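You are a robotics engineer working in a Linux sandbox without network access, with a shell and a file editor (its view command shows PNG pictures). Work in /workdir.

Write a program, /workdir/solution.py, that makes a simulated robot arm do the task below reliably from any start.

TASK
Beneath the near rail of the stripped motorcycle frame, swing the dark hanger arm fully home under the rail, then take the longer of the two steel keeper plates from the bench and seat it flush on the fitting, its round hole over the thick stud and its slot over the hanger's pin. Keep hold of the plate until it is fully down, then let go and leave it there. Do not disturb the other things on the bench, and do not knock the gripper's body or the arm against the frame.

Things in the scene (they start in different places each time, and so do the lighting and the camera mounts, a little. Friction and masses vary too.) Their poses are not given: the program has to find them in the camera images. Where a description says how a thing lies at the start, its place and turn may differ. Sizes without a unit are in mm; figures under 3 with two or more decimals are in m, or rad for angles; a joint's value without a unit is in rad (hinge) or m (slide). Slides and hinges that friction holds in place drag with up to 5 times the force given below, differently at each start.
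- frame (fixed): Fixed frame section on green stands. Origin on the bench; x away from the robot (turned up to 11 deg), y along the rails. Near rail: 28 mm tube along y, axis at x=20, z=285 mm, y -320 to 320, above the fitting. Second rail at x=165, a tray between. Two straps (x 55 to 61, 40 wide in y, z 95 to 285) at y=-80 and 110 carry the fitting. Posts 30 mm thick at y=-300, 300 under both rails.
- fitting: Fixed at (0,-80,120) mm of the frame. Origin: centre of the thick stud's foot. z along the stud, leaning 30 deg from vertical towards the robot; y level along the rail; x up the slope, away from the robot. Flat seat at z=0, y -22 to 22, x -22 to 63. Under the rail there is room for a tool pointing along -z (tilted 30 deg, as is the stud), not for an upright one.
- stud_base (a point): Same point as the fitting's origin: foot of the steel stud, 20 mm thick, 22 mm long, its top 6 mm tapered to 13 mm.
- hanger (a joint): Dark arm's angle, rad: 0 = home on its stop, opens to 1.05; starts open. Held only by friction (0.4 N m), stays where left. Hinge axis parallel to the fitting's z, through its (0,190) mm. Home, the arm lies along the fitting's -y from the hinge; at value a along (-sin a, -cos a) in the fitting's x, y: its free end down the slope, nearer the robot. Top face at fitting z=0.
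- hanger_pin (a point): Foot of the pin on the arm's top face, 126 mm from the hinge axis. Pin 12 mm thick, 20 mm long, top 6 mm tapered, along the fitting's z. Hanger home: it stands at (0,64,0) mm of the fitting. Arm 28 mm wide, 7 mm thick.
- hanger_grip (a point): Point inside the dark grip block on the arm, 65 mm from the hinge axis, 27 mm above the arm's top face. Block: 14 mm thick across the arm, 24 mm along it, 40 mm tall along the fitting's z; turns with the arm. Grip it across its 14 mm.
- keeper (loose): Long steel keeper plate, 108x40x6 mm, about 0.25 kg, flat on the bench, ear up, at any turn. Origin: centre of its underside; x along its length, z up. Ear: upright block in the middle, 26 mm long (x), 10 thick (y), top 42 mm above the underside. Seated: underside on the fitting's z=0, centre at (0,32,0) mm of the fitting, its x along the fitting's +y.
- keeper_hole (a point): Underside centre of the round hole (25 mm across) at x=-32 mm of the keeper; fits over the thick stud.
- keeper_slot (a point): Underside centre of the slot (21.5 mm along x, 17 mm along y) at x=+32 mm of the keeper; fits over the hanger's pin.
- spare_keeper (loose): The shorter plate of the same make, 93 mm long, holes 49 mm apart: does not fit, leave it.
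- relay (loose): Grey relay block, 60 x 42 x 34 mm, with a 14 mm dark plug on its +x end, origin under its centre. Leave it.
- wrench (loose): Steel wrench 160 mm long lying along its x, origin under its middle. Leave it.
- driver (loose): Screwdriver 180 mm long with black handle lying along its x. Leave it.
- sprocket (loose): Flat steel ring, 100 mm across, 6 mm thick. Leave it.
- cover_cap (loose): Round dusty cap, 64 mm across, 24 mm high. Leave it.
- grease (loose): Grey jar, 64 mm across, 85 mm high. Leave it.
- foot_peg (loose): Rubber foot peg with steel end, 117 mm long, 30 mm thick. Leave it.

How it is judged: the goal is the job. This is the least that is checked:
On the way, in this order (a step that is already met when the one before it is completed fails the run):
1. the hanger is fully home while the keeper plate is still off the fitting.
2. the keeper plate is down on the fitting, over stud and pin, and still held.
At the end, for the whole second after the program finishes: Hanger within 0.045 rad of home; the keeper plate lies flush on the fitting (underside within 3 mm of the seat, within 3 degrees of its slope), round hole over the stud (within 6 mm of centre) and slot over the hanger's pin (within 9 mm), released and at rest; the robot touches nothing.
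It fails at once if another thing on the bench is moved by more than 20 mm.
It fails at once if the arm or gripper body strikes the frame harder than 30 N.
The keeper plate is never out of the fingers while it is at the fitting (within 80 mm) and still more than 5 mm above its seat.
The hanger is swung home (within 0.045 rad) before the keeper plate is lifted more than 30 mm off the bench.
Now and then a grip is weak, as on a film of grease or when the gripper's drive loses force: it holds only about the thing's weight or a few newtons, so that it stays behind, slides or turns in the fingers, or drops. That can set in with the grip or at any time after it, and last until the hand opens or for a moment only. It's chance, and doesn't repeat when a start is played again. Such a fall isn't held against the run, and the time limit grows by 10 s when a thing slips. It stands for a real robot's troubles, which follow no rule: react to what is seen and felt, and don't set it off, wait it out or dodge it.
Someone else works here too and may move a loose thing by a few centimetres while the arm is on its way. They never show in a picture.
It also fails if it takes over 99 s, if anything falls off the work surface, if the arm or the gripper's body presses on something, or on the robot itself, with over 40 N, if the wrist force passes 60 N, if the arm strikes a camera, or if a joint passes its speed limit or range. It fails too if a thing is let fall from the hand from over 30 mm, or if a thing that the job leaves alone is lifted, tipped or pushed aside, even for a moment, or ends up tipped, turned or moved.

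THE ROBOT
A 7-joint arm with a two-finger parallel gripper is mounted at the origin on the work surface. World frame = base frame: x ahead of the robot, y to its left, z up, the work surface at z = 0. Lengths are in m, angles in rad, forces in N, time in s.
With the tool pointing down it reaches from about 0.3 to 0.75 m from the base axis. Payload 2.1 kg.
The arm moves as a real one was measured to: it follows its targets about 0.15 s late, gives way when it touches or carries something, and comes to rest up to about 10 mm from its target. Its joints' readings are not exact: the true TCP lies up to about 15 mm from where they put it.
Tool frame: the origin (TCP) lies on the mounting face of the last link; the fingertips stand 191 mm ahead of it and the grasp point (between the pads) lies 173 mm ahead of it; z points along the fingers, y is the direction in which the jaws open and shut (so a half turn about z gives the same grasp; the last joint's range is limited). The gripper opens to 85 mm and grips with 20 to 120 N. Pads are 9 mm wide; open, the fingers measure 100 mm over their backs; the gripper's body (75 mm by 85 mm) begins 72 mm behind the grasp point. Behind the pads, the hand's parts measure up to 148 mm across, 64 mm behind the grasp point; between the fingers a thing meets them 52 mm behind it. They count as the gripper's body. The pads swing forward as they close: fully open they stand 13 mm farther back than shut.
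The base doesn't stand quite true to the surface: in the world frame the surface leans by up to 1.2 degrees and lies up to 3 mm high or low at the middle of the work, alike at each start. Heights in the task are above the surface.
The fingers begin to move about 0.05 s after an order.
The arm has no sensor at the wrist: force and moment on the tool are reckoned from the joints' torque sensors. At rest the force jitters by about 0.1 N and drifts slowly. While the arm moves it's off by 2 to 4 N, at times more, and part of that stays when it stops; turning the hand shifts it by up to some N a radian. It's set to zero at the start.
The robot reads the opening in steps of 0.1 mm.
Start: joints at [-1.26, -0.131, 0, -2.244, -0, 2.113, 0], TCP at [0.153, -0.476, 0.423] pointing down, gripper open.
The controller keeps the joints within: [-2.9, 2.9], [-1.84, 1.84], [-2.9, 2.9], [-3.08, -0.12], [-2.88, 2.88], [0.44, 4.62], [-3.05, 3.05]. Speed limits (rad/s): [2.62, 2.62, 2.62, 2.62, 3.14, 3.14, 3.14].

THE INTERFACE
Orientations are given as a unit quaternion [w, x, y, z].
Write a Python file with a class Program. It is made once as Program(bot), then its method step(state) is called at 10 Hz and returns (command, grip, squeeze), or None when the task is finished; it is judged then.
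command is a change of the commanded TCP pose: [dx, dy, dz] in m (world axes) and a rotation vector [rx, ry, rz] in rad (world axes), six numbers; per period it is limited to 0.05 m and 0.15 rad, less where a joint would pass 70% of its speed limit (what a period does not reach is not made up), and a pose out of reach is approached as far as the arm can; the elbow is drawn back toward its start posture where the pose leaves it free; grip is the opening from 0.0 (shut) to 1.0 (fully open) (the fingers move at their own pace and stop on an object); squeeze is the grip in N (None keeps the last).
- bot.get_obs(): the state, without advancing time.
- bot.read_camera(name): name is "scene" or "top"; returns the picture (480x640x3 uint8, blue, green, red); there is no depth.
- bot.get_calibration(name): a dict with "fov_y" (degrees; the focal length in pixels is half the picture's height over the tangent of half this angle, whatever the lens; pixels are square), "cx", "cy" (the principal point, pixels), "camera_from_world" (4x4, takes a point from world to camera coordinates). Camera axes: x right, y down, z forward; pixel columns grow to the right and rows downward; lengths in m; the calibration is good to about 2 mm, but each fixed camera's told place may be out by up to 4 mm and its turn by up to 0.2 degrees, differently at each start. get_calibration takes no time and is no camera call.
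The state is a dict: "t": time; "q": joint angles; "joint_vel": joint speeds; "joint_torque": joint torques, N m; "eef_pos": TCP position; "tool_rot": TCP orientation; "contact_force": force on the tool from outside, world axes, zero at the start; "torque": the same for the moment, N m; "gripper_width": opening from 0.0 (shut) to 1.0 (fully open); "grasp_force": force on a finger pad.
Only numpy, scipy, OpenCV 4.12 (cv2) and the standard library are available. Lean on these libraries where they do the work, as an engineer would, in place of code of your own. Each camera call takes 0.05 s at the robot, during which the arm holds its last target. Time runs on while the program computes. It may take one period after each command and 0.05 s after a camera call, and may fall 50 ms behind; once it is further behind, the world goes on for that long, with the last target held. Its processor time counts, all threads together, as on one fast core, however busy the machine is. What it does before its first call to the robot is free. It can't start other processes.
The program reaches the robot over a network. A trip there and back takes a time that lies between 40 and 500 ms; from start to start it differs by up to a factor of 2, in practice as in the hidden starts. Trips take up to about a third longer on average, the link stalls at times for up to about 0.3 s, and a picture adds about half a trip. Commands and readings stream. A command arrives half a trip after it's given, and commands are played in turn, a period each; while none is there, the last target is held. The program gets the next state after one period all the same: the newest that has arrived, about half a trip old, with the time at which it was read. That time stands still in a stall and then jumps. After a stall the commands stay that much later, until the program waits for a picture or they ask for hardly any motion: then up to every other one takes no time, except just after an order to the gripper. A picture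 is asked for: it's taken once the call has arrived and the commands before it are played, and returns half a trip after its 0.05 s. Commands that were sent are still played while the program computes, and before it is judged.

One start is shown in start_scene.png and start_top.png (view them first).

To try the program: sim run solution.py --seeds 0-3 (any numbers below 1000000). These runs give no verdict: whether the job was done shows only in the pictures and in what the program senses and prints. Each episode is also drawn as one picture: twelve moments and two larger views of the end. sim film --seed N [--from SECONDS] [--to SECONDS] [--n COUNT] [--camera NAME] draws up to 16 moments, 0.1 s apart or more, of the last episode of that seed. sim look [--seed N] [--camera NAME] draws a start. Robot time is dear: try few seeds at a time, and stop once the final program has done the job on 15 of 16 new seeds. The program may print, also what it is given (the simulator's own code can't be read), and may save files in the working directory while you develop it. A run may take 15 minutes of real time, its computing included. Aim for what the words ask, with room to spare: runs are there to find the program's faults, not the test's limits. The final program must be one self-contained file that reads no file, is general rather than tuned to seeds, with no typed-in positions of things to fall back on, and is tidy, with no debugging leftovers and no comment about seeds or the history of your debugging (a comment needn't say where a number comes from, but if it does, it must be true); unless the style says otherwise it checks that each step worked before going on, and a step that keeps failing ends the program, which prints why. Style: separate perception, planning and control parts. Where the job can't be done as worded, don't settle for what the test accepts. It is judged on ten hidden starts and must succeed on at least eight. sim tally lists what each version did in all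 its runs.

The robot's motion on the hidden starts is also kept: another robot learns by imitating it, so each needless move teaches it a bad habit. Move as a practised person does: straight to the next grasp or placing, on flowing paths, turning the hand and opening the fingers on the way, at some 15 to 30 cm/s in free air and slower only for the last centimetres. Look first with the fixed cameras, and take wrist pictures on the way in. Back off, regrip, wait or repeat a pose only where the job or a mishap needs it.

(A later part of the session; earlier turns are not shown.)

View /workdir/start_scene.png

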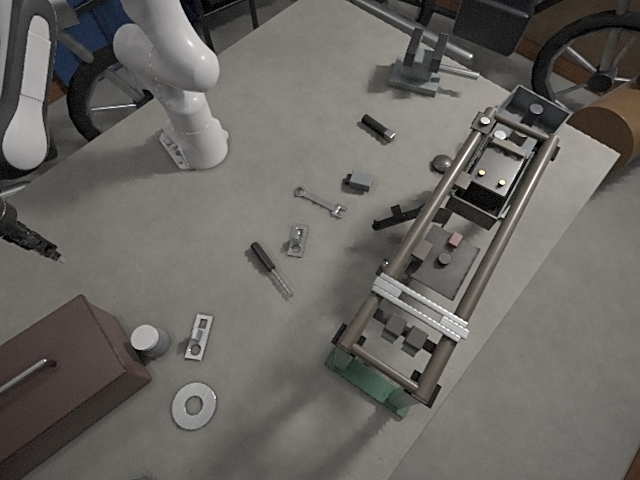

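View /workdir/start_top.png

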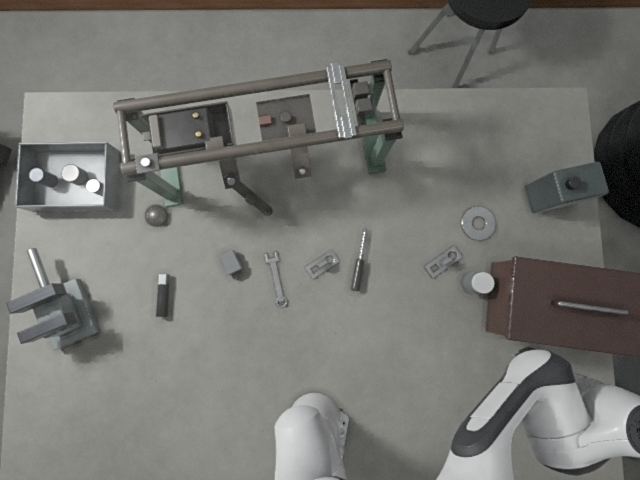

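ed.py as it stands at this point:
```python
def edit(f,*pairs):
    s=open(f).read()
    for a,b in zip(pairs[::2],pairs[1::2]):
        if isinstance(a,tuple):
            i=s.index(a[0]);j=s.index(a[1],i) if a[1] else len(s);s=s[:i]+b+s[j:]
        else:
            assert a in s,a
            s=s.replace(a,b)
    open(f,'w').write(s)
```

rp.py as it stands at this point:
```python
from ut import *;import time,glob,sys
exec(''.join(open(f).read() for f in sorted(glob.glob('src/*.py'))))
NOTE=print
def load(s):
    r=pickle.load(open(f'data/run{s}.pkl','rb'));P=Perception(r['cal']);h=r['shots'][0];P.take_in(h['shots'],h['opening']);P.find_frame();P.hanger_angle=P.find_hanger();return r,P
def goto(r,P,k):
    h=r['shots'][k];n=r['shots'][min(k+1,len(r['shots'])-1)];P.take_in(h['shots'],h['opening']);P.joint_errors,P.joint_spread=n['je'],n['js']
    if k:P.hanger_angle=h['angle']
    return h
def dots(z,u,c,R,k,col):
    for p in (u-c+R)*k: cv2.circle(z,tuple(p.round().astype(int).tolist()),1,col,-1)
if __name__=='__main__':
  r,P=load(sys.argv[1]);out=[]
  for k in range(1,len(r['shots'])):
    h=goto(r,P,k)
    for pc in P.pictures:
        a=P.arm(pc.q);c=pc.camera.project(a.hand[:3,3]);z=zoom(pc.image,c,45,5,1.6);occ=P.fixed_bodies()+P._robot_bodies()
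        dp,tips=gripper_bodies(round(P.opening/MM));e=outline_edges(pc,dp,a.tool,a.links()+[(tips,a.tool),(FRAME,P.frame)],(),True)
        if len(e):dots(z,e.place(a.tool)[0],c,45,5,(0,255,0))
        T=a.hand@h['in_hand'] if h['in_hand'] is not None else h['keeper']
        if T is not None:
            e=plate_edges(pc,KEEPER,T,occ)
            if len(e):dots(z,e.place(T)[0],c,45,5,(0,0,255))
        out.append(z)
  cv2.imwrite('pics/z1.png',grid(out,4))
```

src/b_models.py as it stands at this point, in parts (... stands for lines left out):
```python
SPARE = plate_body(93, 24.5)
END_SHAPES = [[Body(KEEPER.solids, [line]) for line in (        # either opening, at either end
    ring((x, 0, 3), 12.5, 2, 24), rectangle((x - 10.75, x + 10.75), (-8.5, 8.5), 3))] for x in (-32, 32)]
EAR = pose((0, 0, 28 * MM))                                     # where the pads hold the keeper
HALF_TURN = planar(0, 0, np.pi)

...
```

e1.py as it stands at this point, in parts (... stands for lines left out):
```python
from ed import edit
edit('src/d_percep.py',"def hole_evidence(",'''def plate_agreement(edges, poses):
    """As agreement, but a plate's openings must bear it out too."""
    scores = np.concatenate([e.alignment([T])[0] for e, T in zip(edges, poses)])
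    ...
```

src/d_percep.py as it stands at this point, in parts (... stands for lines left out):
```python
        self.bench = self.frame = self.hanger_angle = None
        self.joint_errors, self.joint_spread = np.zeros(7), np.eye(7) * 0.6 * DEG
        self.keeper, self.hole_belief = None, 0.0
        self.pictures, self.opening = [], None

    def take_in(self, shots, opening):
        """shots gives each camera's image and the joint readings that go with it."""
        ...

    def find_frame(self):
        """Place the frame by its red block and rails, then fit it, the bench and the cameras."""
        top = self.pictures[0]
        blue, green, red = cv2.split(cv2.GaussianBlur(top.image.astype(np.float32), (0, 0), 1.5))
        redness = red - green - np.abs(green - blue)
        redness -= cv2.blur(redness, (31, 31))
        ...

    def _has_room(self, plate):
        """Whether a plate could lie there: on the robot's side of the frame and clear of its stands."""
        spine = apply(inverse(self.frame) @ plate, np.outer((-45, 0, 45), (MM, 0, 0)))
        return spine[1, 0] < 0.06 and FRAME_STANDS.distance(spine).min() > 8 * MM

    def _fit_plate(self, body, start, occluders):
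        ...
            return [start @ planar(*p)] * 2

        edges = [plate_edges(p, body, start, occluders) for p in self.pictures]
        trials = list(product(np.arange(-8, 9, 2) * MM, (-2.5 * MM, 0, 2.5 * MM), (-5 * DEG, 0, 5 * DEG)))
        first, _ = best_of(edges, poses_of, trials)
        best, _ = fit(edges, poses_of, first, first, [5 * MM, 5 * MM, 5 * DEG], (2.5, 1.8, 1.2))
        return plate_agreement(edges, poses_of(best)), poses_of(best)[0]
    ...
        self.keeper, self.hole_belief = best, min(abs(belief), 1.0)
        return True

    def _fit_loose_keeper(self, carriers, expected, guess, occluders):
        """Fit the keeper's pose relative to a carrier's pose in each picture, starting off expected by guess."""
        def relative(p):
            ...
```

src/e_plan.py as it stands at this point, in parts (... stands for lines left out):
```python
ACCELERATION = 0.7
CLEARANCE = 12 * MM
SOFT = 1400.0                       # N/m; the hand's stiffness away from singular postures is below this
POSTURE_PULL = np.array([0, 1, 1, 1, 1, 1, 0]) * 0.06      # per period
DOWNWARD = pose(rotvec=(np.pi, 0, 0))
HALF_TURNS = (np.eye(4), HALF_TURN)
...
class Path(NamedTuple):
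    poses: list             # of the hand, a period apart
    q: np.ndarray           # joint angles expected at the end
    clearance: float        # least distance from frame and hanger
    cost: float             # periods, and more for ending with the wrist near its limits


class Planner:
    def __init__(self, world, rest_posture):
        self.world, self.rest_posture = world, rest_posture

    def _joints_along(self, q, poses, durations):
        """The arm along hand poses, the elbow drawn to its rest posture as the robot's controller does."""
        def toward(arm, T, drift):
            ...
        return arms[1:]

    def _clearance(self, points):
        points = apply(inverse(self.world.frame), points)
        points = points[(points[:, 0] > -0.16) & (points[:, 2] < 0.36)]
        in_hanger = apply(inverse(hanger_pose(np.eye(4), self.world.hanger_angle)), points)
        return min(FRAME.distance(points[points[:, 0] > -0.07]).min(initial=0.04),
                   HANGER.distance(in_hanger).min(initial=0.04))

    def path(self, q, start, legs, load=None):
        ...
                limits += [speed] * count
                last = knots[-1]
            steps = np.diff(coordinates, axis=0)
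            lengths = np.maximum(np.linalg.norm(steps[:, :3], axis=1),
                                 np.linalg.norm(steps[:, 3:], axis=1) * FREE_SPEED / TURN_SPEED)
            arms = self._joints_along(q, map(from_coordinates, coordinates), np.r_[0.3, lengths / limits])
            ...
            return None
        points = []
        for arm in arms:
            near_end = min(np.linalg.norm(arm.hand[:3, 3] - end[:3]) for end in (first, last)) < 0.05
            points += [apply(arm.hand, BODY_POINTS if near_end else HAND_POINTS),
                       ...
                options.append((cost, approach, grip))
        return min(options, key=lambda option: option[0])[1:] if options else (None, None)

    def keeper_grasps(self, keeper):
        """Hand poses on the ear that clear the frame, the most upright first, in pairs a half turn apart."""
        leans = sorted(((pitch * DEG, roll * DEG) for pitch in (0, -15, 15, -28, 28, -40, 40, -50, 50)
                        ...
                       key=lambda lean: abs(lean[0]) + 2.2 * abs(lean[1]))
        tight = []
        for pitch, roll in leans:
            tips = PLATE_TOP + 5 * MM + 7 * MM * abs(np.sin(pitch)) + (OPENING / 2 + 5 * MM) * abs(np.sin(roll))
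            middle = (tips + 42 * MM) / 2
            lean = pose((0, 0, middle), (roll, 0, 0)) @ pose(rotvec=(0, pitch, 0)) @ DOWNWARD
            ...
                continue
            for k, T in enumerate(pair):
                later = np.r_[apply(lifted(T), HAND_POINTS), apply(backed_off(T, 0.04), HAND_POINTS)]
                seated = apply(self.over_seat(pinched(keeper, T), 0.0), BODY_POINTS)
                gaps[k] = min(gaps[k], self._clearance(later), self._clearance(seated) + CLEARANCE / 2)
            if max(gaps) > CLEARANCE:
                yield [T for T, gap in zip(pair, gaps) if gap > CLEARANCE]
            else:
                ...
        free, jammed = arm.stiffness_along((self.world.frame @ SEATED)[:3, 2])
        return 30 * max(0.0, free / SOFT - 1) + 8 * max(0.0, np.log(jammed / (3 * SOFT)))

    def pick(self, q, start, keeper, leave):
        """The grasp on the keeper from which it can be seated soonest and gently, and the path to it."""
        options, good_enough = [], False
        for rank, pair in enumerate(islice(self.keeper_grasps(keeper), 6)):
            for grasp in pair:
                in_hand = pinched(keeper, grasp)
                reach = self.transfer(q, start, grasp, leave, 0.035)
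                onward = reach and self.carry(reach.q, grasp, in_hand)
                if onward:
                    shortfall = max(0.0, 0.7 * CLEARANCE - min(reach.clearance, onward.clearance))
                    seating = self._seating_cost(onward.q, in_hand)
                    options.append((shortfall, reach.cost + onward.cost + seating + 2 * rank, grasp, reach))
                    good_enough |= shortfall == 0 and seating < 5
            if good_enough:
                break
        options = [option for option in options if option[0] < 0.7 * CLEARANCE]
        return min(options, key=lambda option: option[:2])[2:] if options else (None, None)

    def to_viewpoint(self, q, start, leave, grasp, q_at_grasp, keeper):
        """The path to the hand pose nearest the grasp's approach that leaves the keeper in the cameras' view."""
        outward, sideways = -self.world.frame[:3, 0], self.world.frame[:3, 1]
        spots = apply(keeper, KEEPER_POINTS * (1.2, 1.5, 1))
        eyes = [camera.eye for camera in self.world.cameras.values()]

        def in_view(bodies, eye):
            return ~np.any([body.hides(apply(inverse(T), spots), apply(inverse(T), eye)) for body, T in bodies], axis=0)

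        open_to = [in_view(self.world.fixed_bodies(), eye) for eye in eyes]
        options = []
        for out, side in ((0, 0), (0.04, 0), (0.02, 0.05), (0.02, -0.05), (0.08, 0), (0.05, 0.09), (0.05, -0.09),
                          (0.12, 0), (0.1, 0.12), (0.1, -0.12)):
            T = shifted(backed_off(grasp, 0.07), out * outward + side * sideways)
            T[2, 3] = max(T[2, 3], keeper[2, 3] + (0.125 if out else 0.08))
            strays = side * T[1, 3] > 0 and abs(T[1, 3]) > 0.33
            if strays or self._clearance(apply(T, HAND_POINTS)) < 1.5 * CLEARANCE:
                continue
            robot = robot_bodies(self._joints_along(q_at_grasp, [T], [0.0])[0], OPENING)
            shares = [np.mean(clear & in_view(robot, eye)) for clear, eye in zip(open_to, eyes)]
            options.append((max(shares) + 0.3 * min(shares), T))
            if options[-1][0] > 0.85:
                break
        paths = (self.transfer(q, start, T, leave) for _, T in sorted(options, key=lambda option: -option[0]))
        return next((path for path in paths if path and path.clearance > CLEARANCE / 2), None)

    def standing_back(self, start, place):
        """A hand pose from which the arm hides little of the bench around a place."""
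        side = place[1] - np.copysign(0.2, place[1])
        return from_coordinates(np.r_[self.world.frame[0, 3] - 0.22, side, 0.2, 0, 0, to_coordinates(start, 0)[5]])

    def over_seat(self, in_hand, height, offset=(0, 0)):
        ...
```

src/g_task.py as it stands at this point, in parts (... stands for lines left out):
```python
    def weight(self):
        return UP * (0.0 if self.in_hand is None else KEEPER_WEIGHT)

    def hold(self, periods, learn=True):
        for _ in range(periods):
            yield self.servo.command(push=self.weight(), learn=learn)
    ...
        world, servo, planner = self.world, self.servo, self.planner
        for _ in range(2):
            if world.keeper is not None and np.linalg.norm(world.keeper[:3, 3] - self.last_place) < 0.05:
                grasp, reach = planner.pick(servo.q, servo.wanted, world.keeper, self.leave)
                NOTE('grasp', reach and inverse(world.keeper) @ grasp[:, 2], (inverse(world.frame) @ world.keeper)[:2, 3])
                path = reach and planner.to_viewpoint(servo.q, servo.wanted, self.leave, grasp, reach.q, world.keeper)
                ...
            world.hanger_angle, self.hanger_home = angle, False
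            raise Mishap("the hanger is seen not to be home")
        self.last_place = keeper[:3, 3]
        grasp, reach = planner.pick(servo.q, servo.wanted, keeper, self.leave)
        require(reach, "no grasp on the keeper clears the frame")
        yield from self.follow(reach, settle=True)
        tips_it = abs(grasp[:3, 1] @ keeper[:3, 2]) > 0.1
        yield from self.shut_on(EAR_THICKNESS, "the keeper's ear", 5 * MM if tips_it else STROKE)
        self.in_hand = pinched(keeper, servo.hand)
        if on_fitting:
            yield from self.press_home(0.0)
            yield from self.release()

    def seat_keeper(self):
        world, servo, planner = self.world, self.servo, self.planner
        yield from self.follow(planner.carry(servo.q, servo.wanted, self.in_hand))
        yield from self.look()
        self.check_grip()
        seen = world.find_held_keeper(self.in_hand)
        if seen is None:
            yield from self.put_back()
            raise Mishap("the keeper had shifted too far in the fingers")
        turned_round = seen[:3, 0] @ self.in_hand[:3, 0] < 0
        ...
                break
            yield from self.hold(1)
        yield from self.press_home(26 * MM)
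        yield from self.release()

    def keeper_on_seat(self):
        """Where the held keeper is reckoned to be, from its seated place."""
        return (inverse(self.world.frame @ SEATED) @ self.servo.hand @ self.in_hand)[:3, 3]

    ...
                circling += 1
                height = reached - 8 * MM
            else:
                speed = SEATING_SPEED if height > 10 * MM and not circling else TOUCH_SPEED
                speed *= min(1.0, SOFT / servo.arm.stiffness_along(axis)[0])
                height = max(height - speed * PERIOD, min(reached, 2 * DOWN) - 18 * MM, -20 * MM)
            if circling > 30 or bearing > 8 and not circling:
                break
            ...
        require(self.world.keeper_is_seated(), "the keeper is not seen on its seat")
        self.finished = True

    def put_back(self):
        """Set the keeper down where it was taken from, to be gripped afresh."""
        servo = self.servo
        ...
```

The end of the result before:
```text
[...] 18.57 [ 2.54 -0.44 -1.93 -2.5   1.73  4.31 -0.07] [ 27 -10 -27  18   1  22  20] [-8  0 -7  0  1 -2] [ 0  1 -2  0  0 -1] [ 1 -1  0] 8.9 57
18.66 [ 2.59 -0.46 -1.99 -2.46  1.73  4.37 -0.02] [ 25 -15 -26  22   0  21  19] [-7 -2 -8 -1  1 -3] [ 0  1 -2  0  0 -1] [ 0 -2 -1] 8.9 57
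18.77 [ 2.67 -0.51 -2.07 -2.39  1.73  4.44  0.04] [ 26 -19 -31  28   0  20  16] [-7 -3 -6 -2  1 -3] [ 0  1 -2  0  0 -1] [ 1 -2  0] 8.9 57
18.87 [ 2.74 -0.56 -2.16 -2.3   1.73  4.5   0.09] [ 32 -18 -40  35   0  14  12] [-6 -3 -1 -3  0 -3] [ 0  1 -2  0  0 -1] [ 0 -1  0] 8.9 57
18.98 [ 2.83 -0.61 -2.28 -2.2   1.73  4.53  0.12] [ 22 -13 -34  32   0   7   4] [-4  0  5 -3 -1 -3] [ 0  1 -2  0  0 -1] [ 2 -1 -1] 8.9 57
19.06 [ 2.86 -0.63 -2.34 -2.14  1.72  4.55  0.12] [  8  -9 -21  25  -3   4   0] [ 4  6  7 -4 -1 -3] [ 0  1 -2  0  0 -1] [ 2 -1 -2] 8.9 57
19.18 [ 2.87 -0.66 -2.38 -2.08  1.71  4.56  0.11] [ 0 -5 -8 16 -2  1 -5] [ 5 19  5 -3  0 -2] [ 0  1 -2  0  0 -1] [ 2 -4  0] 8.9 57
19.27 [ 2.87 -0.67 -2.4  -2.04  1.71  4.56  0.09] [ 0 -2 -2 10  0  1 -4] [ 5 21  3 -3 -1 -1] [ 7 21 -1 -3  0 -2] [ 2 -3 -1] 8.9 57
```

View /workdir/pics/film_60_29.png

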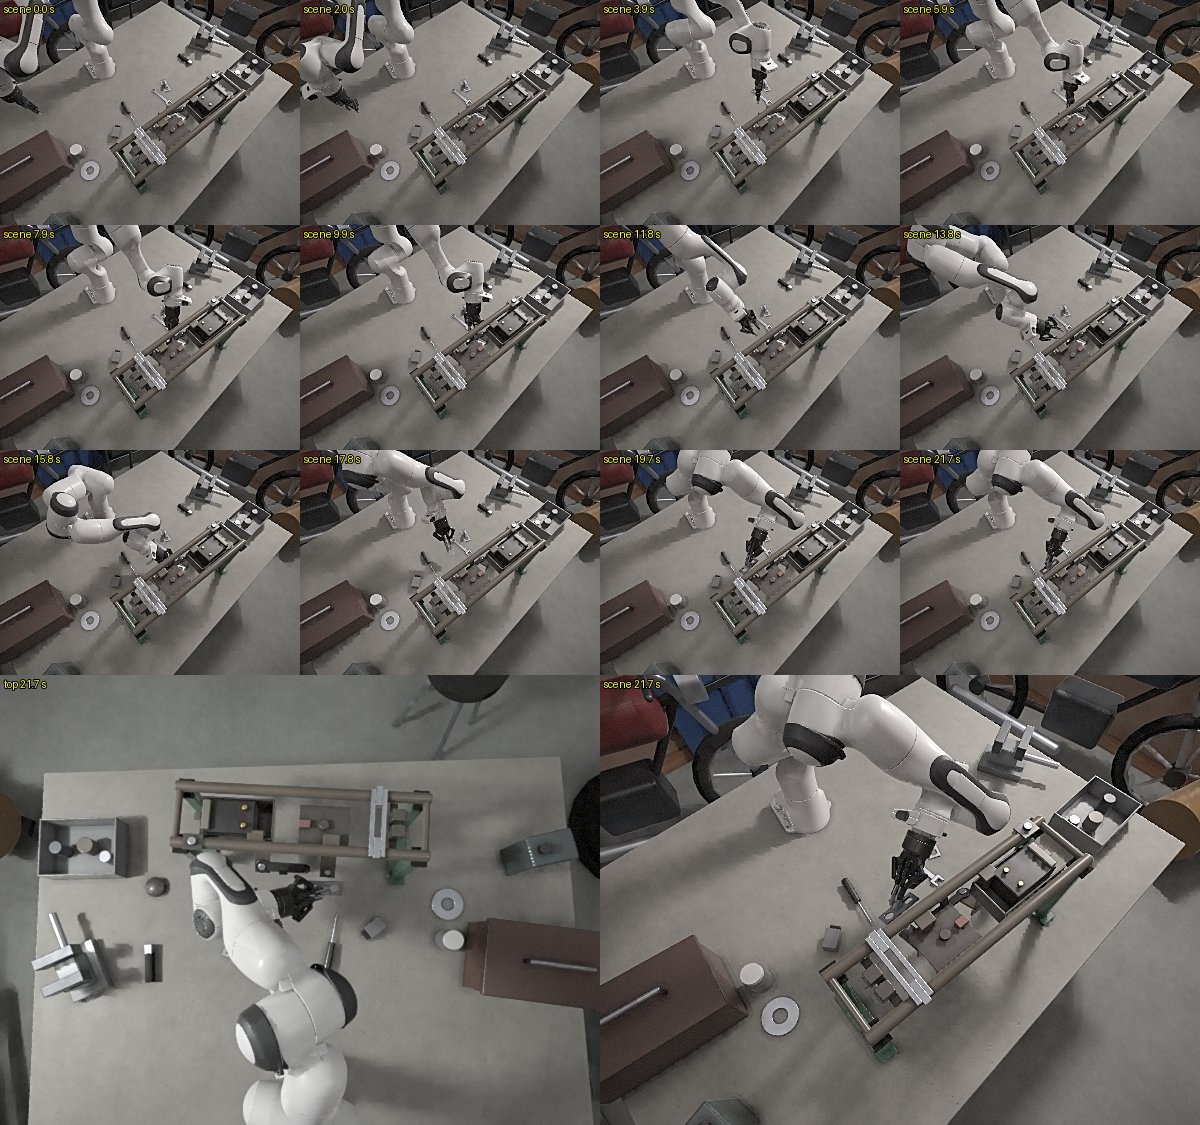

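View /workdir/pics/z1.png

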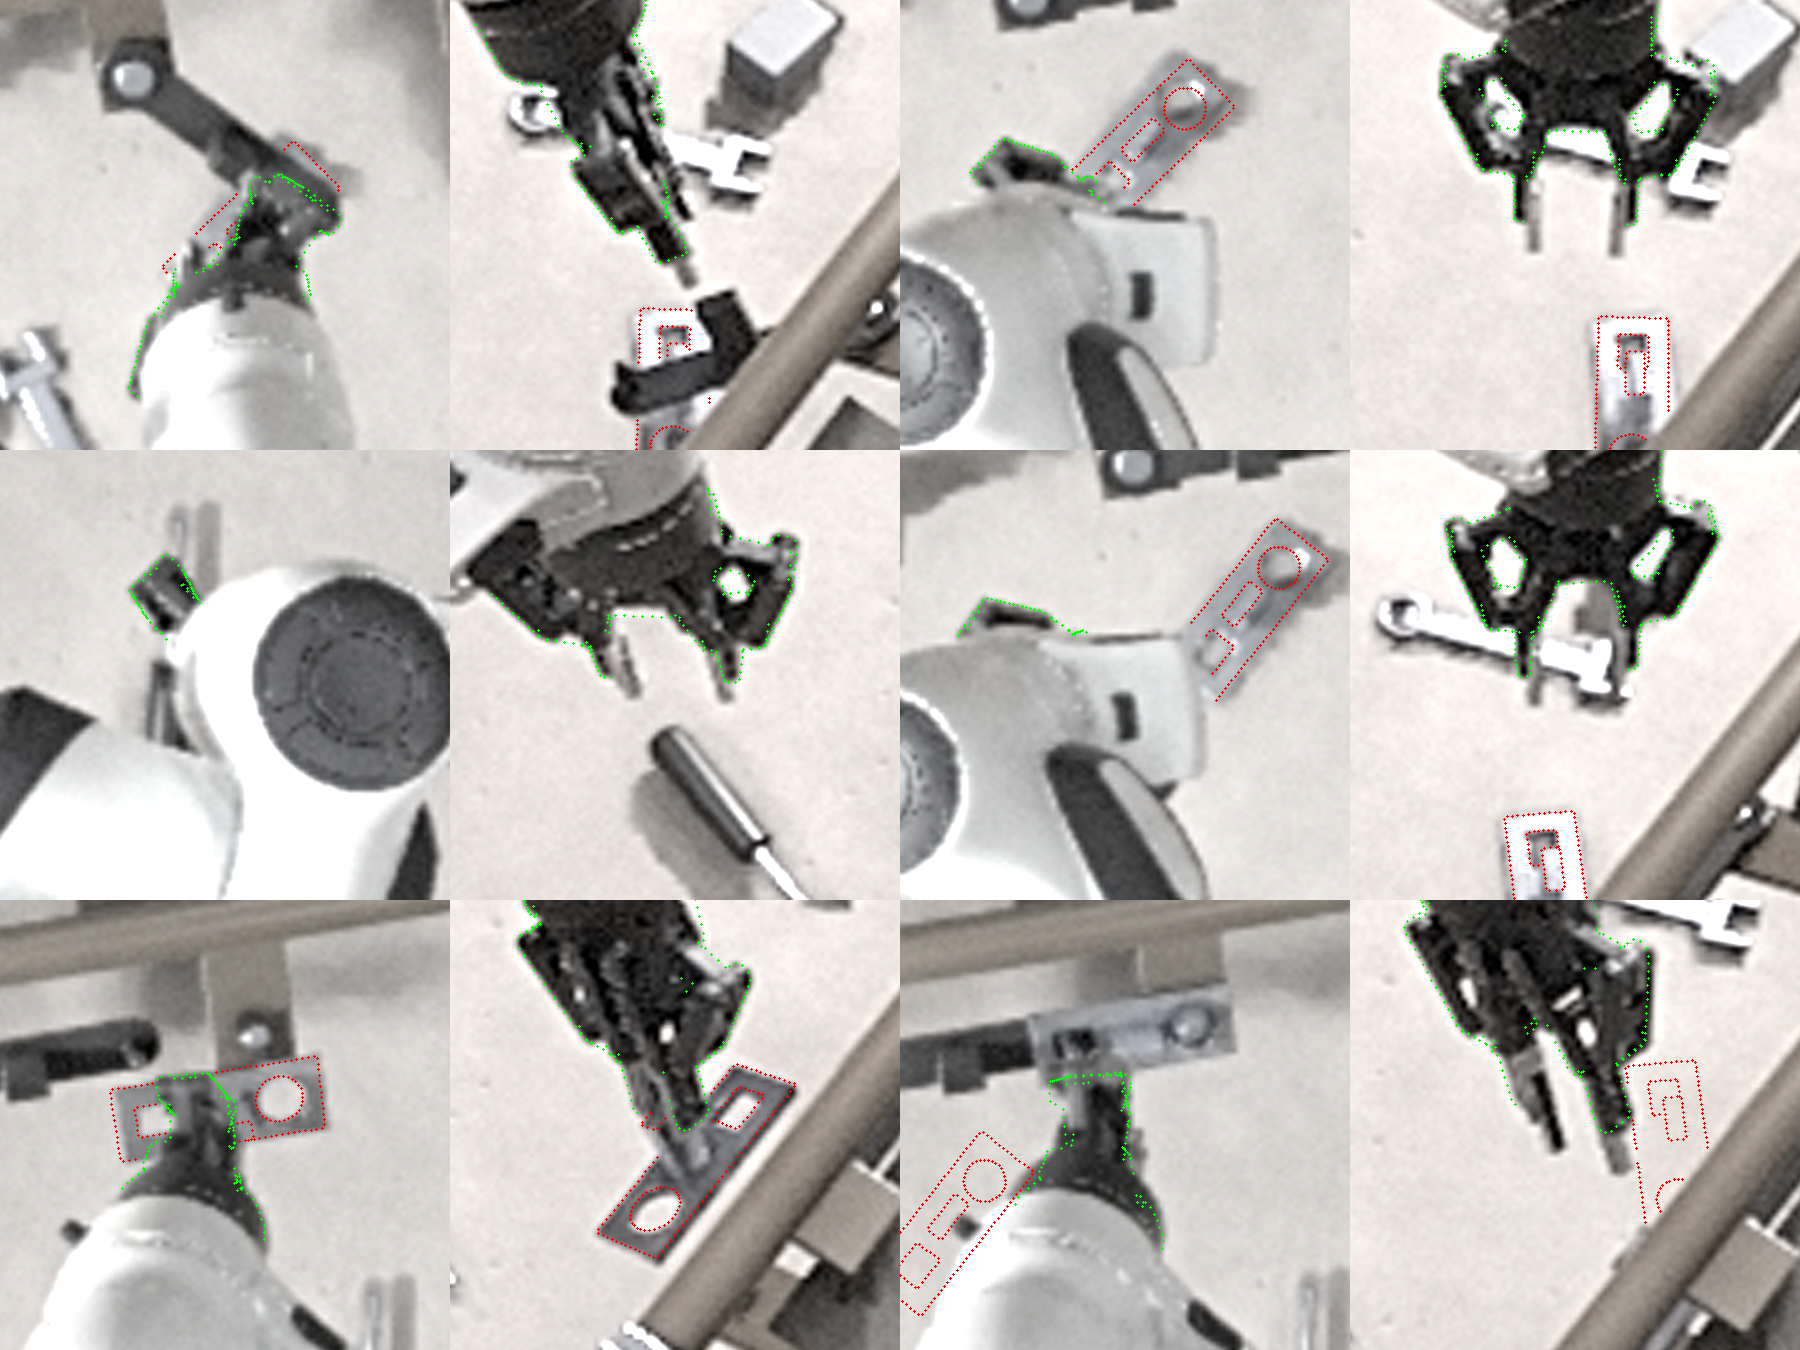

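```bash
cd /workdir && cat > e1.py <<'E'
from ed import edit
edit('src/b_models.py',"EAR = pose(","SPINE = np.outer(np.arange(-45, 46, 15), (MM, 0, 0))            # along the keeper's middle\nEAR = pose(")
edit('src/d_percep.py',
"np.outer((-45, 0, 45), (MM, 0, 0))","SPINE","spine[1, 0] < 0.06","spine[:, 0].mean() < 0.06","_has_room","_could_lie",
"        self.pictures, self.opening = [], None\n","        self.pictures, self.opening, self.overview = [], None, None\n",
"        top = self.pictures[0]\n","        top = self.overview = self.pictures[0]\n",
"    def _fit_loose_keeper(",'''    def room_at(self, places):
        """For a keeper at each place, how far its spine is from any edge that the first picture shows."""
        camera, plain = self.overview.camera, np.linalg.norm(self.overview.gradient, axis=2) < 4
        room = cv2.distanceTransform(plain.astype(np.uint8), cv2.DIST_L2, 5) * (camera.eye[2] / camera.focal)
        pixels = camera.project(apply(places, SPINE)).astype(np.float32)
        return cv2.remap(room.astype(np.float32), pixels, None, cv2.INTER_LINEAR).min(axis=1)

    def _fit_loose_keeper(''',
"(-5 * DEG, 0, 5 * DEG)))\n        first,","np.arange(-8, 9, 4) * DEG))\n        first,")
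edit('src/e_plan.py',
"    cost: float             # periods, and more for ending with the wrist near its limits\n","""    cost: float             # periods, and more for ending with the wrist near its limits


class Pick(NamedTuple):
    grasp: np.ndarray
    reach: Path
    direct: bool            # false if the keeper must first be drawn out from under the frame
""",
"""        points = apply(inverse(self.world.frame), points)
""","""        from_base = np.linalg.norm(points[points[:, 2] < BASE_HEIGHT, :2], axis=1).min(initial=1.0) - BASE_RADIUS
        points = apply(inverse(self.world.frame), points)
""","HANGER.distance(in_hanger).min(initial=0.04))","HANGER.distance(in_hanger).min(initial=0.04), from_base)",
"least distance from frame and hanger","least distance from frame, hanger and the robot's base",
"POSTURE_PULL =","BASE_RADIUS, BASE_HEIGHT = 0.11, 0.40\nELBOW_OUT = 1.5                     # third joint's angle beyond which the elbow may not swing back\nPOSTURE_PULL =",
("    def keeper_grasps(","            tips = PLATE_TOP"),'''    def keeper_grasps(self, keeper, pitches, rolls):
        """Hand poses on the ear that clear the frame, the most upright first, in pairs a half turn apart.

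        The hand may lean either way by the given degrees, along the plate (pitch) and across it (roll).
        """
        leans = {(a * pitch * DEG, b * roll * DEG) for pitch, roll, a, b in product(pitches, rolls, (1, -1), (1, -1))}
        tight = []
        for pitch, roll in sorted(leans, key=lambda lean: (abs(lean[0]) + 2.2 * abs(lean[1]), lean)):
''',
("                seated = apply(self.over_seat","            if max(gaps) > CLEARANCE"),"                gaps[k] = min(gaps[k], self._clearance(later))\n",
("    def pick(","    def to_viewpoint"),'''    def pick(self, q, start, keeper, leave):
        """The best way to take the keeper, or None."""
        return self._direct_pick(q, start, keeper, leave) or self._leaning_pick(q, start, keeper, leave)

    def _direct_pick(self, q, start, keeper, leave):
        """The grasp from which the keeper can be seated soonest, and gently."""
        options, good_enough = [], False
        for rank, pair in enumerate(islice(self.keeper_grasps(keeper, (0, 15, 28), (0, 10, 20)), 5)):
            for grasp in pair:
                in_hand = pinched(keeper, grasp)
                reach = self.transfer(q, start, grasp, leave, 0.035)
                onward = reach and abs(reach.q[2]) < ELBOW_OUT and self.carry(reach.q, grasp, in_hand)
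                if onward and min(reach.clearance, onward.clearance) > CLEARANCE / 2:
                    seating = self._seating_cost(onward.q, in_hand)
                    options.append((reach.cost + onward.cost + seating + 2 * rank, Pick(grasp, reach, True)))
                    good_enough |= seating < 5
            if good_enough:
                break
        return min(options, key=lambda option: option[0])[1] if options else None

    def _leaning_pick(self, q, start, keeper, leave):
        """The least leaning grasp by which the keeper can be drawn out."""
        options = []
        for pair in islice(self.keeper_grasps(keeper, (0, 15, 28, 40, 50, 60, 68), (0, 10, 20, 30, 40)), 6):
            reaches = [(grasp, self.transfer(q, start, grasp, leave, 0.035)) for grasp in pair]
            options += [Pick(grasp, reach, False) for grasp, reach in reaches if reach and reach.clearance > 2 * MM]
            if any(option.reach.clearance > CLEARANCE / 2 for option in options):
                break
        return min(options, key=lambda option: (option.reach.clearance <= CLEARANCE / 2, option.reach.cost),
                   default=None)

    def setting_down(self, q, start, in_hand):
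        """A free place nearby in front of the frame, and the path that brings the held keeper above it."""
        now = inverse(self.world.frame) @ start @ in_hand
        yaw = np.arctan2(now[1, 0], now[0, 0])
        spots = np.array(list(product(np.arange(-0.22, -0.1, 0.015), now[1, 3] + np.arange(-0.2, 0.21, 0.02),
                                      np.arange(-60, 61, 20) * DEG)))
        places = np.array([self.world.frame @ planar(x, y, yaw + turn) for x, y, turn in spots])
        costs = (np.linalg.norm(spots - (now[0, 3], now[1, 3], 0), axis=1, ord=1) * 0
                 + np.linalg.norm(spots[:, :2] - now[:2, 3], axis=1) + 0.05 * np.abs(spots[:, 2])
                 + 15 * np.maximum(ROOM - self.world.room_at(places), 0))
        for place in places[np.argsort(costs)[:24:3]]:
            path = self.transfer(q, start, shifted(place @ inverse(in_hand), UP * HOVER), load=in_hand)
            if path and path.clearance > CLEARANCE / 3:
                return place, path
        return None, None

''',
"""(np.linalg.norm(spots - (now[0, 3], now[1, 3], 0), axis=1, ord=1) * 0
                 + np.linalg""","(np.linalg",
"BASE_RADIUS, BASE_HEIGHT =","ROOM = 42 * MM                      # wanted on the bench around the keeper's spine\nHOVER = 40 * MM                     # above the bench before the keeper is set down\nBASE_RADIUS, BASE_HEIGHT =")
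edit('src/g_task.py',
("                grasp, reach = planner.pick(servo.q, servo.wanted, world.keeper","                if path:"),"""                pick = planner.pick(servo.q, servo.wanted, world.keeper, self.leave)
                NOTE('grasp', pick and (pick.direct, inverse(world.keeper) @ pick.grasp[:, 2]), (inverse(world.frame) @ world.keeper)[:2, 3])
                path = pick and planner.to_viewpoint(servo.q, servo.wanted, self.leave, pick, world.keeper)
""",
("        grasp, reach = planner.pick(servo.q, servo.wanted, keeper","        yield from self.shut_on(EAR"),"""        pick = planner.pick(servo.q, servo.wanted, keeper, self.leave)
        require(pick, "no grasp on the keeper clears the frame")
        NOTE('grasp', pick.direct, inverse(keeper) @ pick.grasp[:, 2])
        yield from self.follow(pick.reach, settle=True)
        tips_it = abs(pick.grasp[:3, 1] @ keeper[:3, 2]) > 0.1
""",
"            yield from self.release()\n\n    def seat_keeper","            yield from self.release()\n        elif not pick.direct:\n            yield from self.set_down()\n\n    def seat_keeper",
"self.put_back()","self.set_down()",
("    def put_back(",None),'''    def set_down(self):
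        """Put the keeper on a free part of the bench, to be gripped afresh."""
        servo = self.servo
        place, path = self.planner.setting_down(servo.q, servo.wanted, self.in_hand)
        NOTE('down', path and (inverse(self.world.frame) @ place)[:2, 3])
        yield from self.follow(path)
        height, loaded = HOVER, servo.force
        while height > -20 * MM and servo.force[2] - loaded[2] < 5:
            height -= PERIOD * self.lowering_speed(UP, height < 15 * MM)
            yield servo.command(shifted(place @ inverse(self.in_hand), UP * height), self.weight(), learn=False)
            self.check_grip()
        NOTE('touch', height, servo.force, (inverse(place) @ servo.hand @ self.in_hand)[:3, 3])
        yield servo.command(servo.hand, learn=False)
        yield from self.let_go()
        self.world.keeper, self.last_place = None, place[:3, 3]
''',
"""                speed = SEATING_SPEED if height > 10 * MM and not circling else TOUCH_SPEED
                speed *= min(1.0, SOFT / servo.arm.stiffness_along(axis)[0])
""","                speed = self.lowering_speed(axis, height < 10 * MM or circling)\n",
"    def hold(self,",'''    def lowering_speed(self, axis, about_to_touch):
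        """The stiffer the arm's posture, the slower."""
        softness = min(1.0, SOFT / self.servo.arm.stiffness_along(axis)[0])
        return softness * (TOUCH_SPEED if about_to_touch else SEATING_SPEED)

    def hold(self,''')
edit('src/e_plan.py',"def to_viewpoint(self, q, start, leave, grasp, q_at_grasp, keeper):","def to_viewpoint(self, q, start, leave, pick, keeper):","backed_off(grasp, 0.07)","backed_off(pick.grasp, 0.07)","(q_at_grasp,","(pick.reach.q,")
E
python3 e1.py; cat > tp4.py <<'E'
from rp import *
from multiprocessing import Pool
import rp
NOTE=lambda *a:None
q0=L(0)['obs']['q'];r0,P0=load(29)
def one(i):
    rng=np.random.default_rng(i);P=pickle.loads(pickle.dumps(P0));P.room_at=lambda p:rng.uniform(0,.05,len(p))
    while 1:
        P.frame=planar(rng.uniform(.52,.66),rng.uniform(-.15,.16),rng.uniform(-11,11)*DEG);P.bench=np.eye(4);P.hanger_angle=rng.uniform(.45,1)
        k=planar(rng.uniform(.36,.59),rng.uniform(-.37,.37),rng.uniform(-np.pi,np.pi))
        if FRAME.distance(apply(inverse(P.frame)@k,KEEPER_POINTS)).min()>.01 and np.hypot(*k[:2,3])<.62 and -.08<(inverse(P.frame)@k)[0,3]<0.01:break
    head=f"{i} {P.frame[:2,3].round(2)} {(inverse(P.frame)@k)[:2,3].round(3)} {np.degrees(np.arctan2(*(inverse(P.frame)@k)[[1,0],0]))%180:.0f}"
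    pl=Planner(P,q0);p,h=pl.hanger_approach(q0,ArmPose(q0).hand,0)
    if not p:return head+' NO HANGER'
    q=pl._joints_along(p.q,[(hanger_pose(P.frame,a)@h) for a in np.linspace(P.hanger_angle,0,20)],[.15]*20)[-1].q;P.hanger_angle=0;st=(hanger_pose(P.frame,0)@h)
    rest=lambda q,T:pl._joints_along(q,[T]*3,[.3]*3)[-1].q;leave=.04
    for n in range(2):
        t=time.process_time();pk=pl.pick(q,st,k,leave)
        if not pk:return head+' NO GRASP'
        v=pl.to_viewpoint(q,st,leave,pk,k);t1=time.process_time()
        if not v:return head+' NO VIEW'
        pk=pl.pick(rest(v.q,v.poses[-1]),v.poses[-1],k,0);t2=time.process_time()
        if not pk:return head+' NO GRASP2'
        g=pk.grasp;ih=pinched(k,g);q=rest(pk.reach.q,g)
        head+=f" | lean {(np.arcsin((inverse(k)@g)[:2,2])/DEG).round()} {len(pk.reach.poses)} c{pk.reach.clearance*1e3:.0f} q3 {q[2]:.1f} cpu {t1-t:.1f} {t2-t1:.1f}"
        if pk.direct:break
        k,d=pl.setting_down(q,g,ih)
        if not d:return head+' NO DOWN'
        st=k@inverse(ih);q=rest(d.q,st);b=pl.transfer(q,st,pl.standing_back(st,k[:3,3]),.04)
        if not b:return head+' NO BACK'
        head+=f' down c{d.clearance*1e3:.0f} q3 {q[2]:.1f} back c{b.clearance*1e3:.0f}';st=b.poses[-1];q=rest(b.q,st);leave=0;head+=f' {q.round(1)}'
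    c=pl.carry(q,g,ih)
    if not c:return head+' NO CARRY'
    s=pl.lining_up(c.q,c.poses[-1],ih)
    if not s:return head+' NO LINE'
    return f"{head} seat c{c.clearance*1e3:.0f} {s.clearance*1e3:.0f} q3 {s.q[2]:.1f} cost {pl._seating_cost(c.q,ih):.0f}"
if __name__=='__main__':
    for l in Pool(4).map(one,eval(sys.argv[1])):print(l)
E
OMP_NUM_THREADS=1 python3 tp4.py "range(60)"
```

```text
0 [ 0.6  -0.06] [-0.027 -0.041] 34 | lean [-60.  -0.] 11 c25 q3 0.1 cpu 0.2 0.3 down c18 q3 0.1 back c40 [-0.3 -0.5  0.5 -2.6  0.3  2.2  2.5] | lean [ 0. -0.] 10 c28 q3 -0.1 cpu 0.2 0.1 seat c25 21 q3 -0.0 cost 0
1 [0.58 0.02] [-0.066 -0.161] 114 | lean [ 15. -10.] 11 c26 q3 -0.0 cpu 0.2 0.2 seat c15 20 q3 0.0 cost 0
2 [0.59 0.13] [-0.034 -0.145] 64 | lean [15. -0.] 13 c23 q3 0.1 cpu 0.1 0.0 seat c16 19 q3 0.1 cost 0
3 [0.54 0.08] [-0.044 -0.137] 40 | lean [15. -0.] 32 c12 q3 0.1 cpu 0.7 0.1 seat c14 19 q3 -0.3 cost 4
4 [0.54 0.12] [-0.078 -0.17 ] 103 | lean [15. -0.] 13 c20 q3 -0.0 cpu 0.1 0.1 seat c15 19 q3 -0.0 cost 0
5 [0.57 0.1 ] [-0.035 -0.141] 112 | lean [ 15. -19.] 11 c16 q3 -0.0 cpu 0.2 0.2 seat c16 21 q3 0.1 cost 0
6 [ 0.6  -0.04] [-0.015  0.141] 66 | lean [-28. -35.] 8 c15 q3 -0.2 cpu 0.3 0.1 NO DOWN
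7 [0.54 0.04] [-0.052 -0.075] 160 | lean [-15.  -0.] 11 c16 q3 -0.2 cpu 0.1 0.1 seat c15 19 q3 0.3 cost 0
8 [ 0.56 -0.01] [-0.037 -0.18 ] 47 | lean [15. -0.] 11 c23 q3 0.1 cpu 0.1 0.0 seat c13 19 q3 0.1 cost 0
9 [0.63 0.16] [-0.059  0.009] 9 | lean [15. -0.] 10 c21 q3 0.0 cpu 0.3 0.1 seat c20 19 q3 0.2 cost 0
10 [0.57 0.06] [-0.008  0.013] 102 NO GRASP
11 [0.54 0.14] [-0.062 -0.021] 96 | lean [28. 18.] 8 c10 q3 -0.0 cpu 0.7 0.3 seat c8 19 q3 -1.0 cost 0
12 [0.56 0.14] [-0.073 -0.354] 68 | lean [-0. -0.] 8 c29 q3 -0.1 cpu 0.2 0.0 seat c13 22 q3 0.6 cost 4
13 [0.54 0.08] [-0.024  0.034] 180 | lean [28. -0.] 20 c13 q3 0.3 cpu 0.3 0.2 seat c12 19 q3 0.0 cost 0
14 [0.54 0.1 ] [-0.031  0.036] 64 | lean [ 15. -38.] 10 c13 q3 0.1 cpu 0.2 0.1 down c12 q3 1.1 back c17 [-0.5 -0.7  0.4 -2.8  0.3  2.2 -1.9] | lean [15. -0.] 11 c17 q3 0.2 cpu 0.1 0.1 seat c12 19 q3 -0.2 cost 0
15 [ 0.57 -0.01] [-0.005  0.051] 149 | lean [-68.   7.] 11 c14 q3 -0.0 cpu 0.2 0.2 NO BACK
16 [ 0.6  -0.02] [-0.043 -0.348] 144 | lean [-15. -10.] 10 c18 q3 0.0 cpu 0.2 0.2 seat c18 20 q3 0.4 cost 0
17 [0.61 0.08] [-0.033 -0.399] 10 | lean [-0. -0.] 31 c20 q3 0.1 cpu 0.6 0.3 seat c23 22 q3 1.1 cost 1
18 [0.58 0.07] [ 0.009 -0.024] 57 | lean [68. -4.] 13 c6 q3 -2.0 cpu 0.8 0.6 NO DOWN
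19 [0.53 0.09] [-0.047 -0.115] 164 | lean [-28.  -0.] 11 c26 q3 -1.9 cpu 0.6 0.2 down c6 q3 -1.7 back c-38 [ 1.  -0.5 -0.5 -2.7 -0.3  2.2 -2.1] | lean [-15.  -0.] 11 c26 q3 -0.3 cpu 0.2 0.1 seat c18 19 q3 0.6 cost 0
20 [ 0.63 -0.04] [-0.078  0.064] 121 | lean [-28.  -0.] 8 c17 q3 -0.1 cpu 0.1 0.1 seat c12 19 q3 -0.2 cost 0
21 [0.64 0.07] [-0.04 -0.19] 165 | lean [15. -0.] 10 c20 q3 -0.1 cpu 0.2 0.2 seat c20 19 q3 -0.1 cost 0
22 [0.54 0.15] [-0.028  0.044] 124 | lean [-40. -23.] 11 c11 q3 -0.0 cpu 0.3 0.2 down c11 q3 -0.0 back c40 [ 0.4 -0.7 -0.3 -2.8 -0.2  2.2 -1.8] | lean [ 0. -0.] 10 c26 q3 -0.0 cpu 0.1 0.0 seat c15 21 q3 0.1 cost 2
23 [ 0.56 -0.03] [-0.055  0.21 ] 6 | lean [-15.  -0.] 10 c27 q3 -0.0 cpu 0.2 0.2 seat c14 19 q3 0.1 cost 0
24 [ 0.57 -0.02] [-0.074  0.078] 133 | lean [-15.  -0.] 10 c12 q3 -0.1 cpu 0.2 0.1 seat c11 19 q3 0.0 cost 0
25 [ 0.63 -0.11] [-0.059 -0.002] 109 | lean [-15. -19.] 10 c13 q3 -0.3 cpu 0.2 0.1 seat c11 21 q3 -0.2 cost 0
26 [ 0.59 -0.08] [-0.06   0.105] 58 | lean [ 28. -18.] 10 c7 q3 -0.0 cpu 0.3 0.4 seat c18 19 q3 -0.1 cost 0
27 [ 0.56 -0.04] [-0.02   0.006] 47 | lean [68.  7.] 11 c18 q3 0.2 cpu 0.5 0.4 down c15 q3 0.2 back c40 [-0.1 -0.5  0.6 -2.6  0.4  2.2  2.4] | lean [-0. -0.] 10 c25 q3 0.1 cpu 0.1 0.1 seat c12 21 q3 -0.3 cost 1
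28 [ 0.57 -0.08] [-0.037  0.067] 104 | lean [-0. 40.] 10 c14 q3 -0.2 cpu 0.2 0.1 down c13 q3 -0.1 back c15 [ 0.4 -0.4  0.1 -2.6  0.1  2.2  1.7] | lean [ 0. -0.] 10 c15 q3 -0.1 cpu 0.1 0.1 seat c15 22 q3 -0.9 cost 2
29 [0.55 0.14] [-0.03  0.11] 57 | lean [-60.  10.] 11 c16 q3 0.5 cpu 0.3 0.1 NO BACK
30 [ 0.55 -0.02] [-0.058  0.283] 126 | lean [-0. 20.] 32 c26 q3 -0.0 cpu 0.4 0.7 seat c9 24 q3 -0.4 cost 3
31 [0.59 0.05] [-0.003  0.011] 49 | lean [-68. -11.] 12 c8 q3 -2.1 cpu 0.3 0.2 down c6 q3 -2.1 back c40 [-0.1 -0.4 -0.1 -2.7 -0.1  2.2  2.1] | lean [-0. -0.] 10 c20 q3 -0.1 cpu 0.1 0.1 seat c14 22 q3 -0.1 cost 0
32 [0.59 0.16] [-0.065  0.071] 80 | lean [  0. -20.] 8 c10 q3 -0.1 cpu 0.3 0.2 seat c8 24 q3 -0.1 cost 0
33 [0.52 0.09] [-0.057 -0.134] 138 | lean [ 0. 20.] 10 c17 q3 -0.1 cpu 0.4 0.4 seat c16 24 q3 -0.1 cost 7
34 [0.52 0.12] [-0.058  0.088] 143 | lean [-28.  -0.] 10 c17 q3 -0.0 cpu 0.2 0.2 seat c16 19 q3 -0.0 cost 0
35 [ 0.52 -0.14] [ 0.001 -0.161] 75 | lean [ 15. -10.] 10 c10 q3 0.2 cpu 1.1 0.1 seat c11 20 q3 0.1 cost 0
36 [ 0.55 -0.03] [-0.023  0.039] 4 | lean [28. -0.] 12 c11 q3 -0.3 cpu 0.1 0.3 seat c11 19 q3 -0.4 cost 0
37 [ 0.53 -0.09] [ 0.006 -0.096] 55 | lean [-50.  -0.] 11 c17 q3 -2.1 cpu 0.7 0.3 down c11 q3 -2.0 back c40 [ 0.  -0.7  0.1 -2.9  0.1  2.2 -0.8] | lean [ 0. -0.] 12 c24 q3 -0.1 cpu 0.2 0.2 seat c24 21 q3 0.0 cost 12
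38 [0.6  0.13] [-0.026 -0.105] 121 | lean [ 68. -11.] 11 c14 q3 -0.3 cpu 0.2 0.2 down c15 q3 -0.3 back c-10 [ 0.2 -0.4 -0.7 -2.6 -0.3  2.2 -2.4] | lean [ 0. -0.] 8 c32 q3 -0.1 cpu 0.1 0.1 seat c27 22 q3 0.3 cost 0
39 [0.55 0.14] [-0.063 -0.351] 79 | lean [-15.  -0.] 8 c23 q3 -0.0 cpu 0.4 0.2 seat c26 19 q3 0.6 cost 0
40 [0.57 0.13] [-0.038 -0.169] 89 | lean [-0. 10.] 11 c38 q3 -0.0 cpu 0.2 0.1 seat c27 23 q3 0.0 cost 2
41 [0.65 0.09] [-0.069 -0.211] 12 | lean [ 0. -0.] 11 c28 q3 -0.1 cpu 0.2 0.1 seat c17 21 q3 0.0 cost 0
42 [ 0.63 -0.11] [-0.061  0.216] 117 | lean [ 0. -0.] 12 c17 q3 0.0 cpu 0.1 0.0 seat c18 21 q3 -0.1 cost 0
43 [ 0.58 -0.15] [-0.039  0.172] 179 | lean [15. -0.] 11 c19 q3 -0.0 cpu 0.2 0.2 seat c16 19 q3 -0.4 cost 0
44 [0.62 0.09] [-0.068 -0.128] 108 | lean [-0. 20.] 11 c20 q3 0.1 cpu 0.1 0.1 seat c14 24 q3 0.0 cost 0
45 [ 0.6  -0.02] [-0.038  0.192] 7 | lean [15. -0.] 10 c12 q3 0.0 cpu 0.3 0.2 seat c10 19 q3 -0.4 cost 0
46 [ 0.61 -0.01] [-0.045  0.14 ] 118 | lean [-15.  -0.] 11 c15 q3 -0.0 cpu 0.2 0.2 seat c12 19 q3 -0.2 cost 0
47 [0.62 0.08] [-0.039 -0.217] 73 | lean [ 0. 10.] 11 c34 q3 -0.0 cpu 0.2 0.1 seat c27 23 q3 -0.0 cost 0
48 [0.57 0.03] [-0.063  0.234] 32 | lean [15. -0.] 10 c26 q3 0.1 cpu 0.3 0.2 seat c16 19 q3 -0.4 cost 0
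49 [ 0.53 -0.05] [-0.029  0.002] 11 | lean [28. -9.] 13 c13 q3 0.4 cpu 0.8 0.1 seat c13 19 q3 -2.2 cost 0
50 [ 0.53 -0.1 ] [-0.045  0.389] 128 | lean [ -0. -10.] 11 c31 q3 0.2 cpu 1.1 0.8 seat c17 23 q3 -0.7 cost 10
51 [ 0.62 -0.02] [-0.08  -0.237] 90 | lean [-0. -0.] 13 c28 q3 -0.0 cpu 0.1 0.0 seat c17 21 q3 0.1 cost 0
52 [0.56 0.14] [-0.056  0.055] 60 | lean [-28.  18.] 13 c18 q3 0.8 cpu 0.1 0.1 seat c16 19 q3 0.9 cost 0
53 [0.53 0.11] [-0.013 -0.024] 1 | lean [40. -8.] 11 c18 q3 0.2 cpu 1.4 1.3 NO BACK
54 [ 0.56 -0.14] [-0.033 -0.116] 30 | lean [-15.  -0.] 11 c14 q3 0.1 cpu 0.2 0.1 seat c11 19 q3 0.3 cost 0
55 [0.54 0.05] [-0.058  0.28 ] 109 | lean [-15.  10.] 11 c12 q3 0.2 cpu 0.3 0.3 seat c12 20 q3 0.0 cost 0
56 [ 0.6  -0.02] [-0.067 -0.051] 99 | lean [  0. -20.] 14 c14 q3 0.0 cpu 0.1 0.1 seat c13 24 q3 -0.1 cost 0
57 [0.64 0.08] [-0.04  -0.095] 81 | lean [-28.   9.] 11 c10 q3 0.0 cpu 0.3 0.2 seat c7 19 q3 0.0 cost 0
58 [0.59 0.12] [-0.056  0.146] 66 | lean [  0. -20.] 8 c13 q3 -0.1 cpu 0.2 0.1 seat c12 24 q3 -0.2 cost 0
59 [0.59 0.01] [-0.011 -0.048] 180 | lean [-40.  -0.] 11 c21 q3 -2.0 cpu 1.8 0.4 down c15 q3 -1.9 back c-23 [ 1.  -0.4 -0.6 -2.6 -0.3  2.2  0.6] | lean [ 0. -0.] 12 c36 q3 -0.3 cpu 0.1 0.1 seat c27 21 q3 -0.1 cost 0
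```

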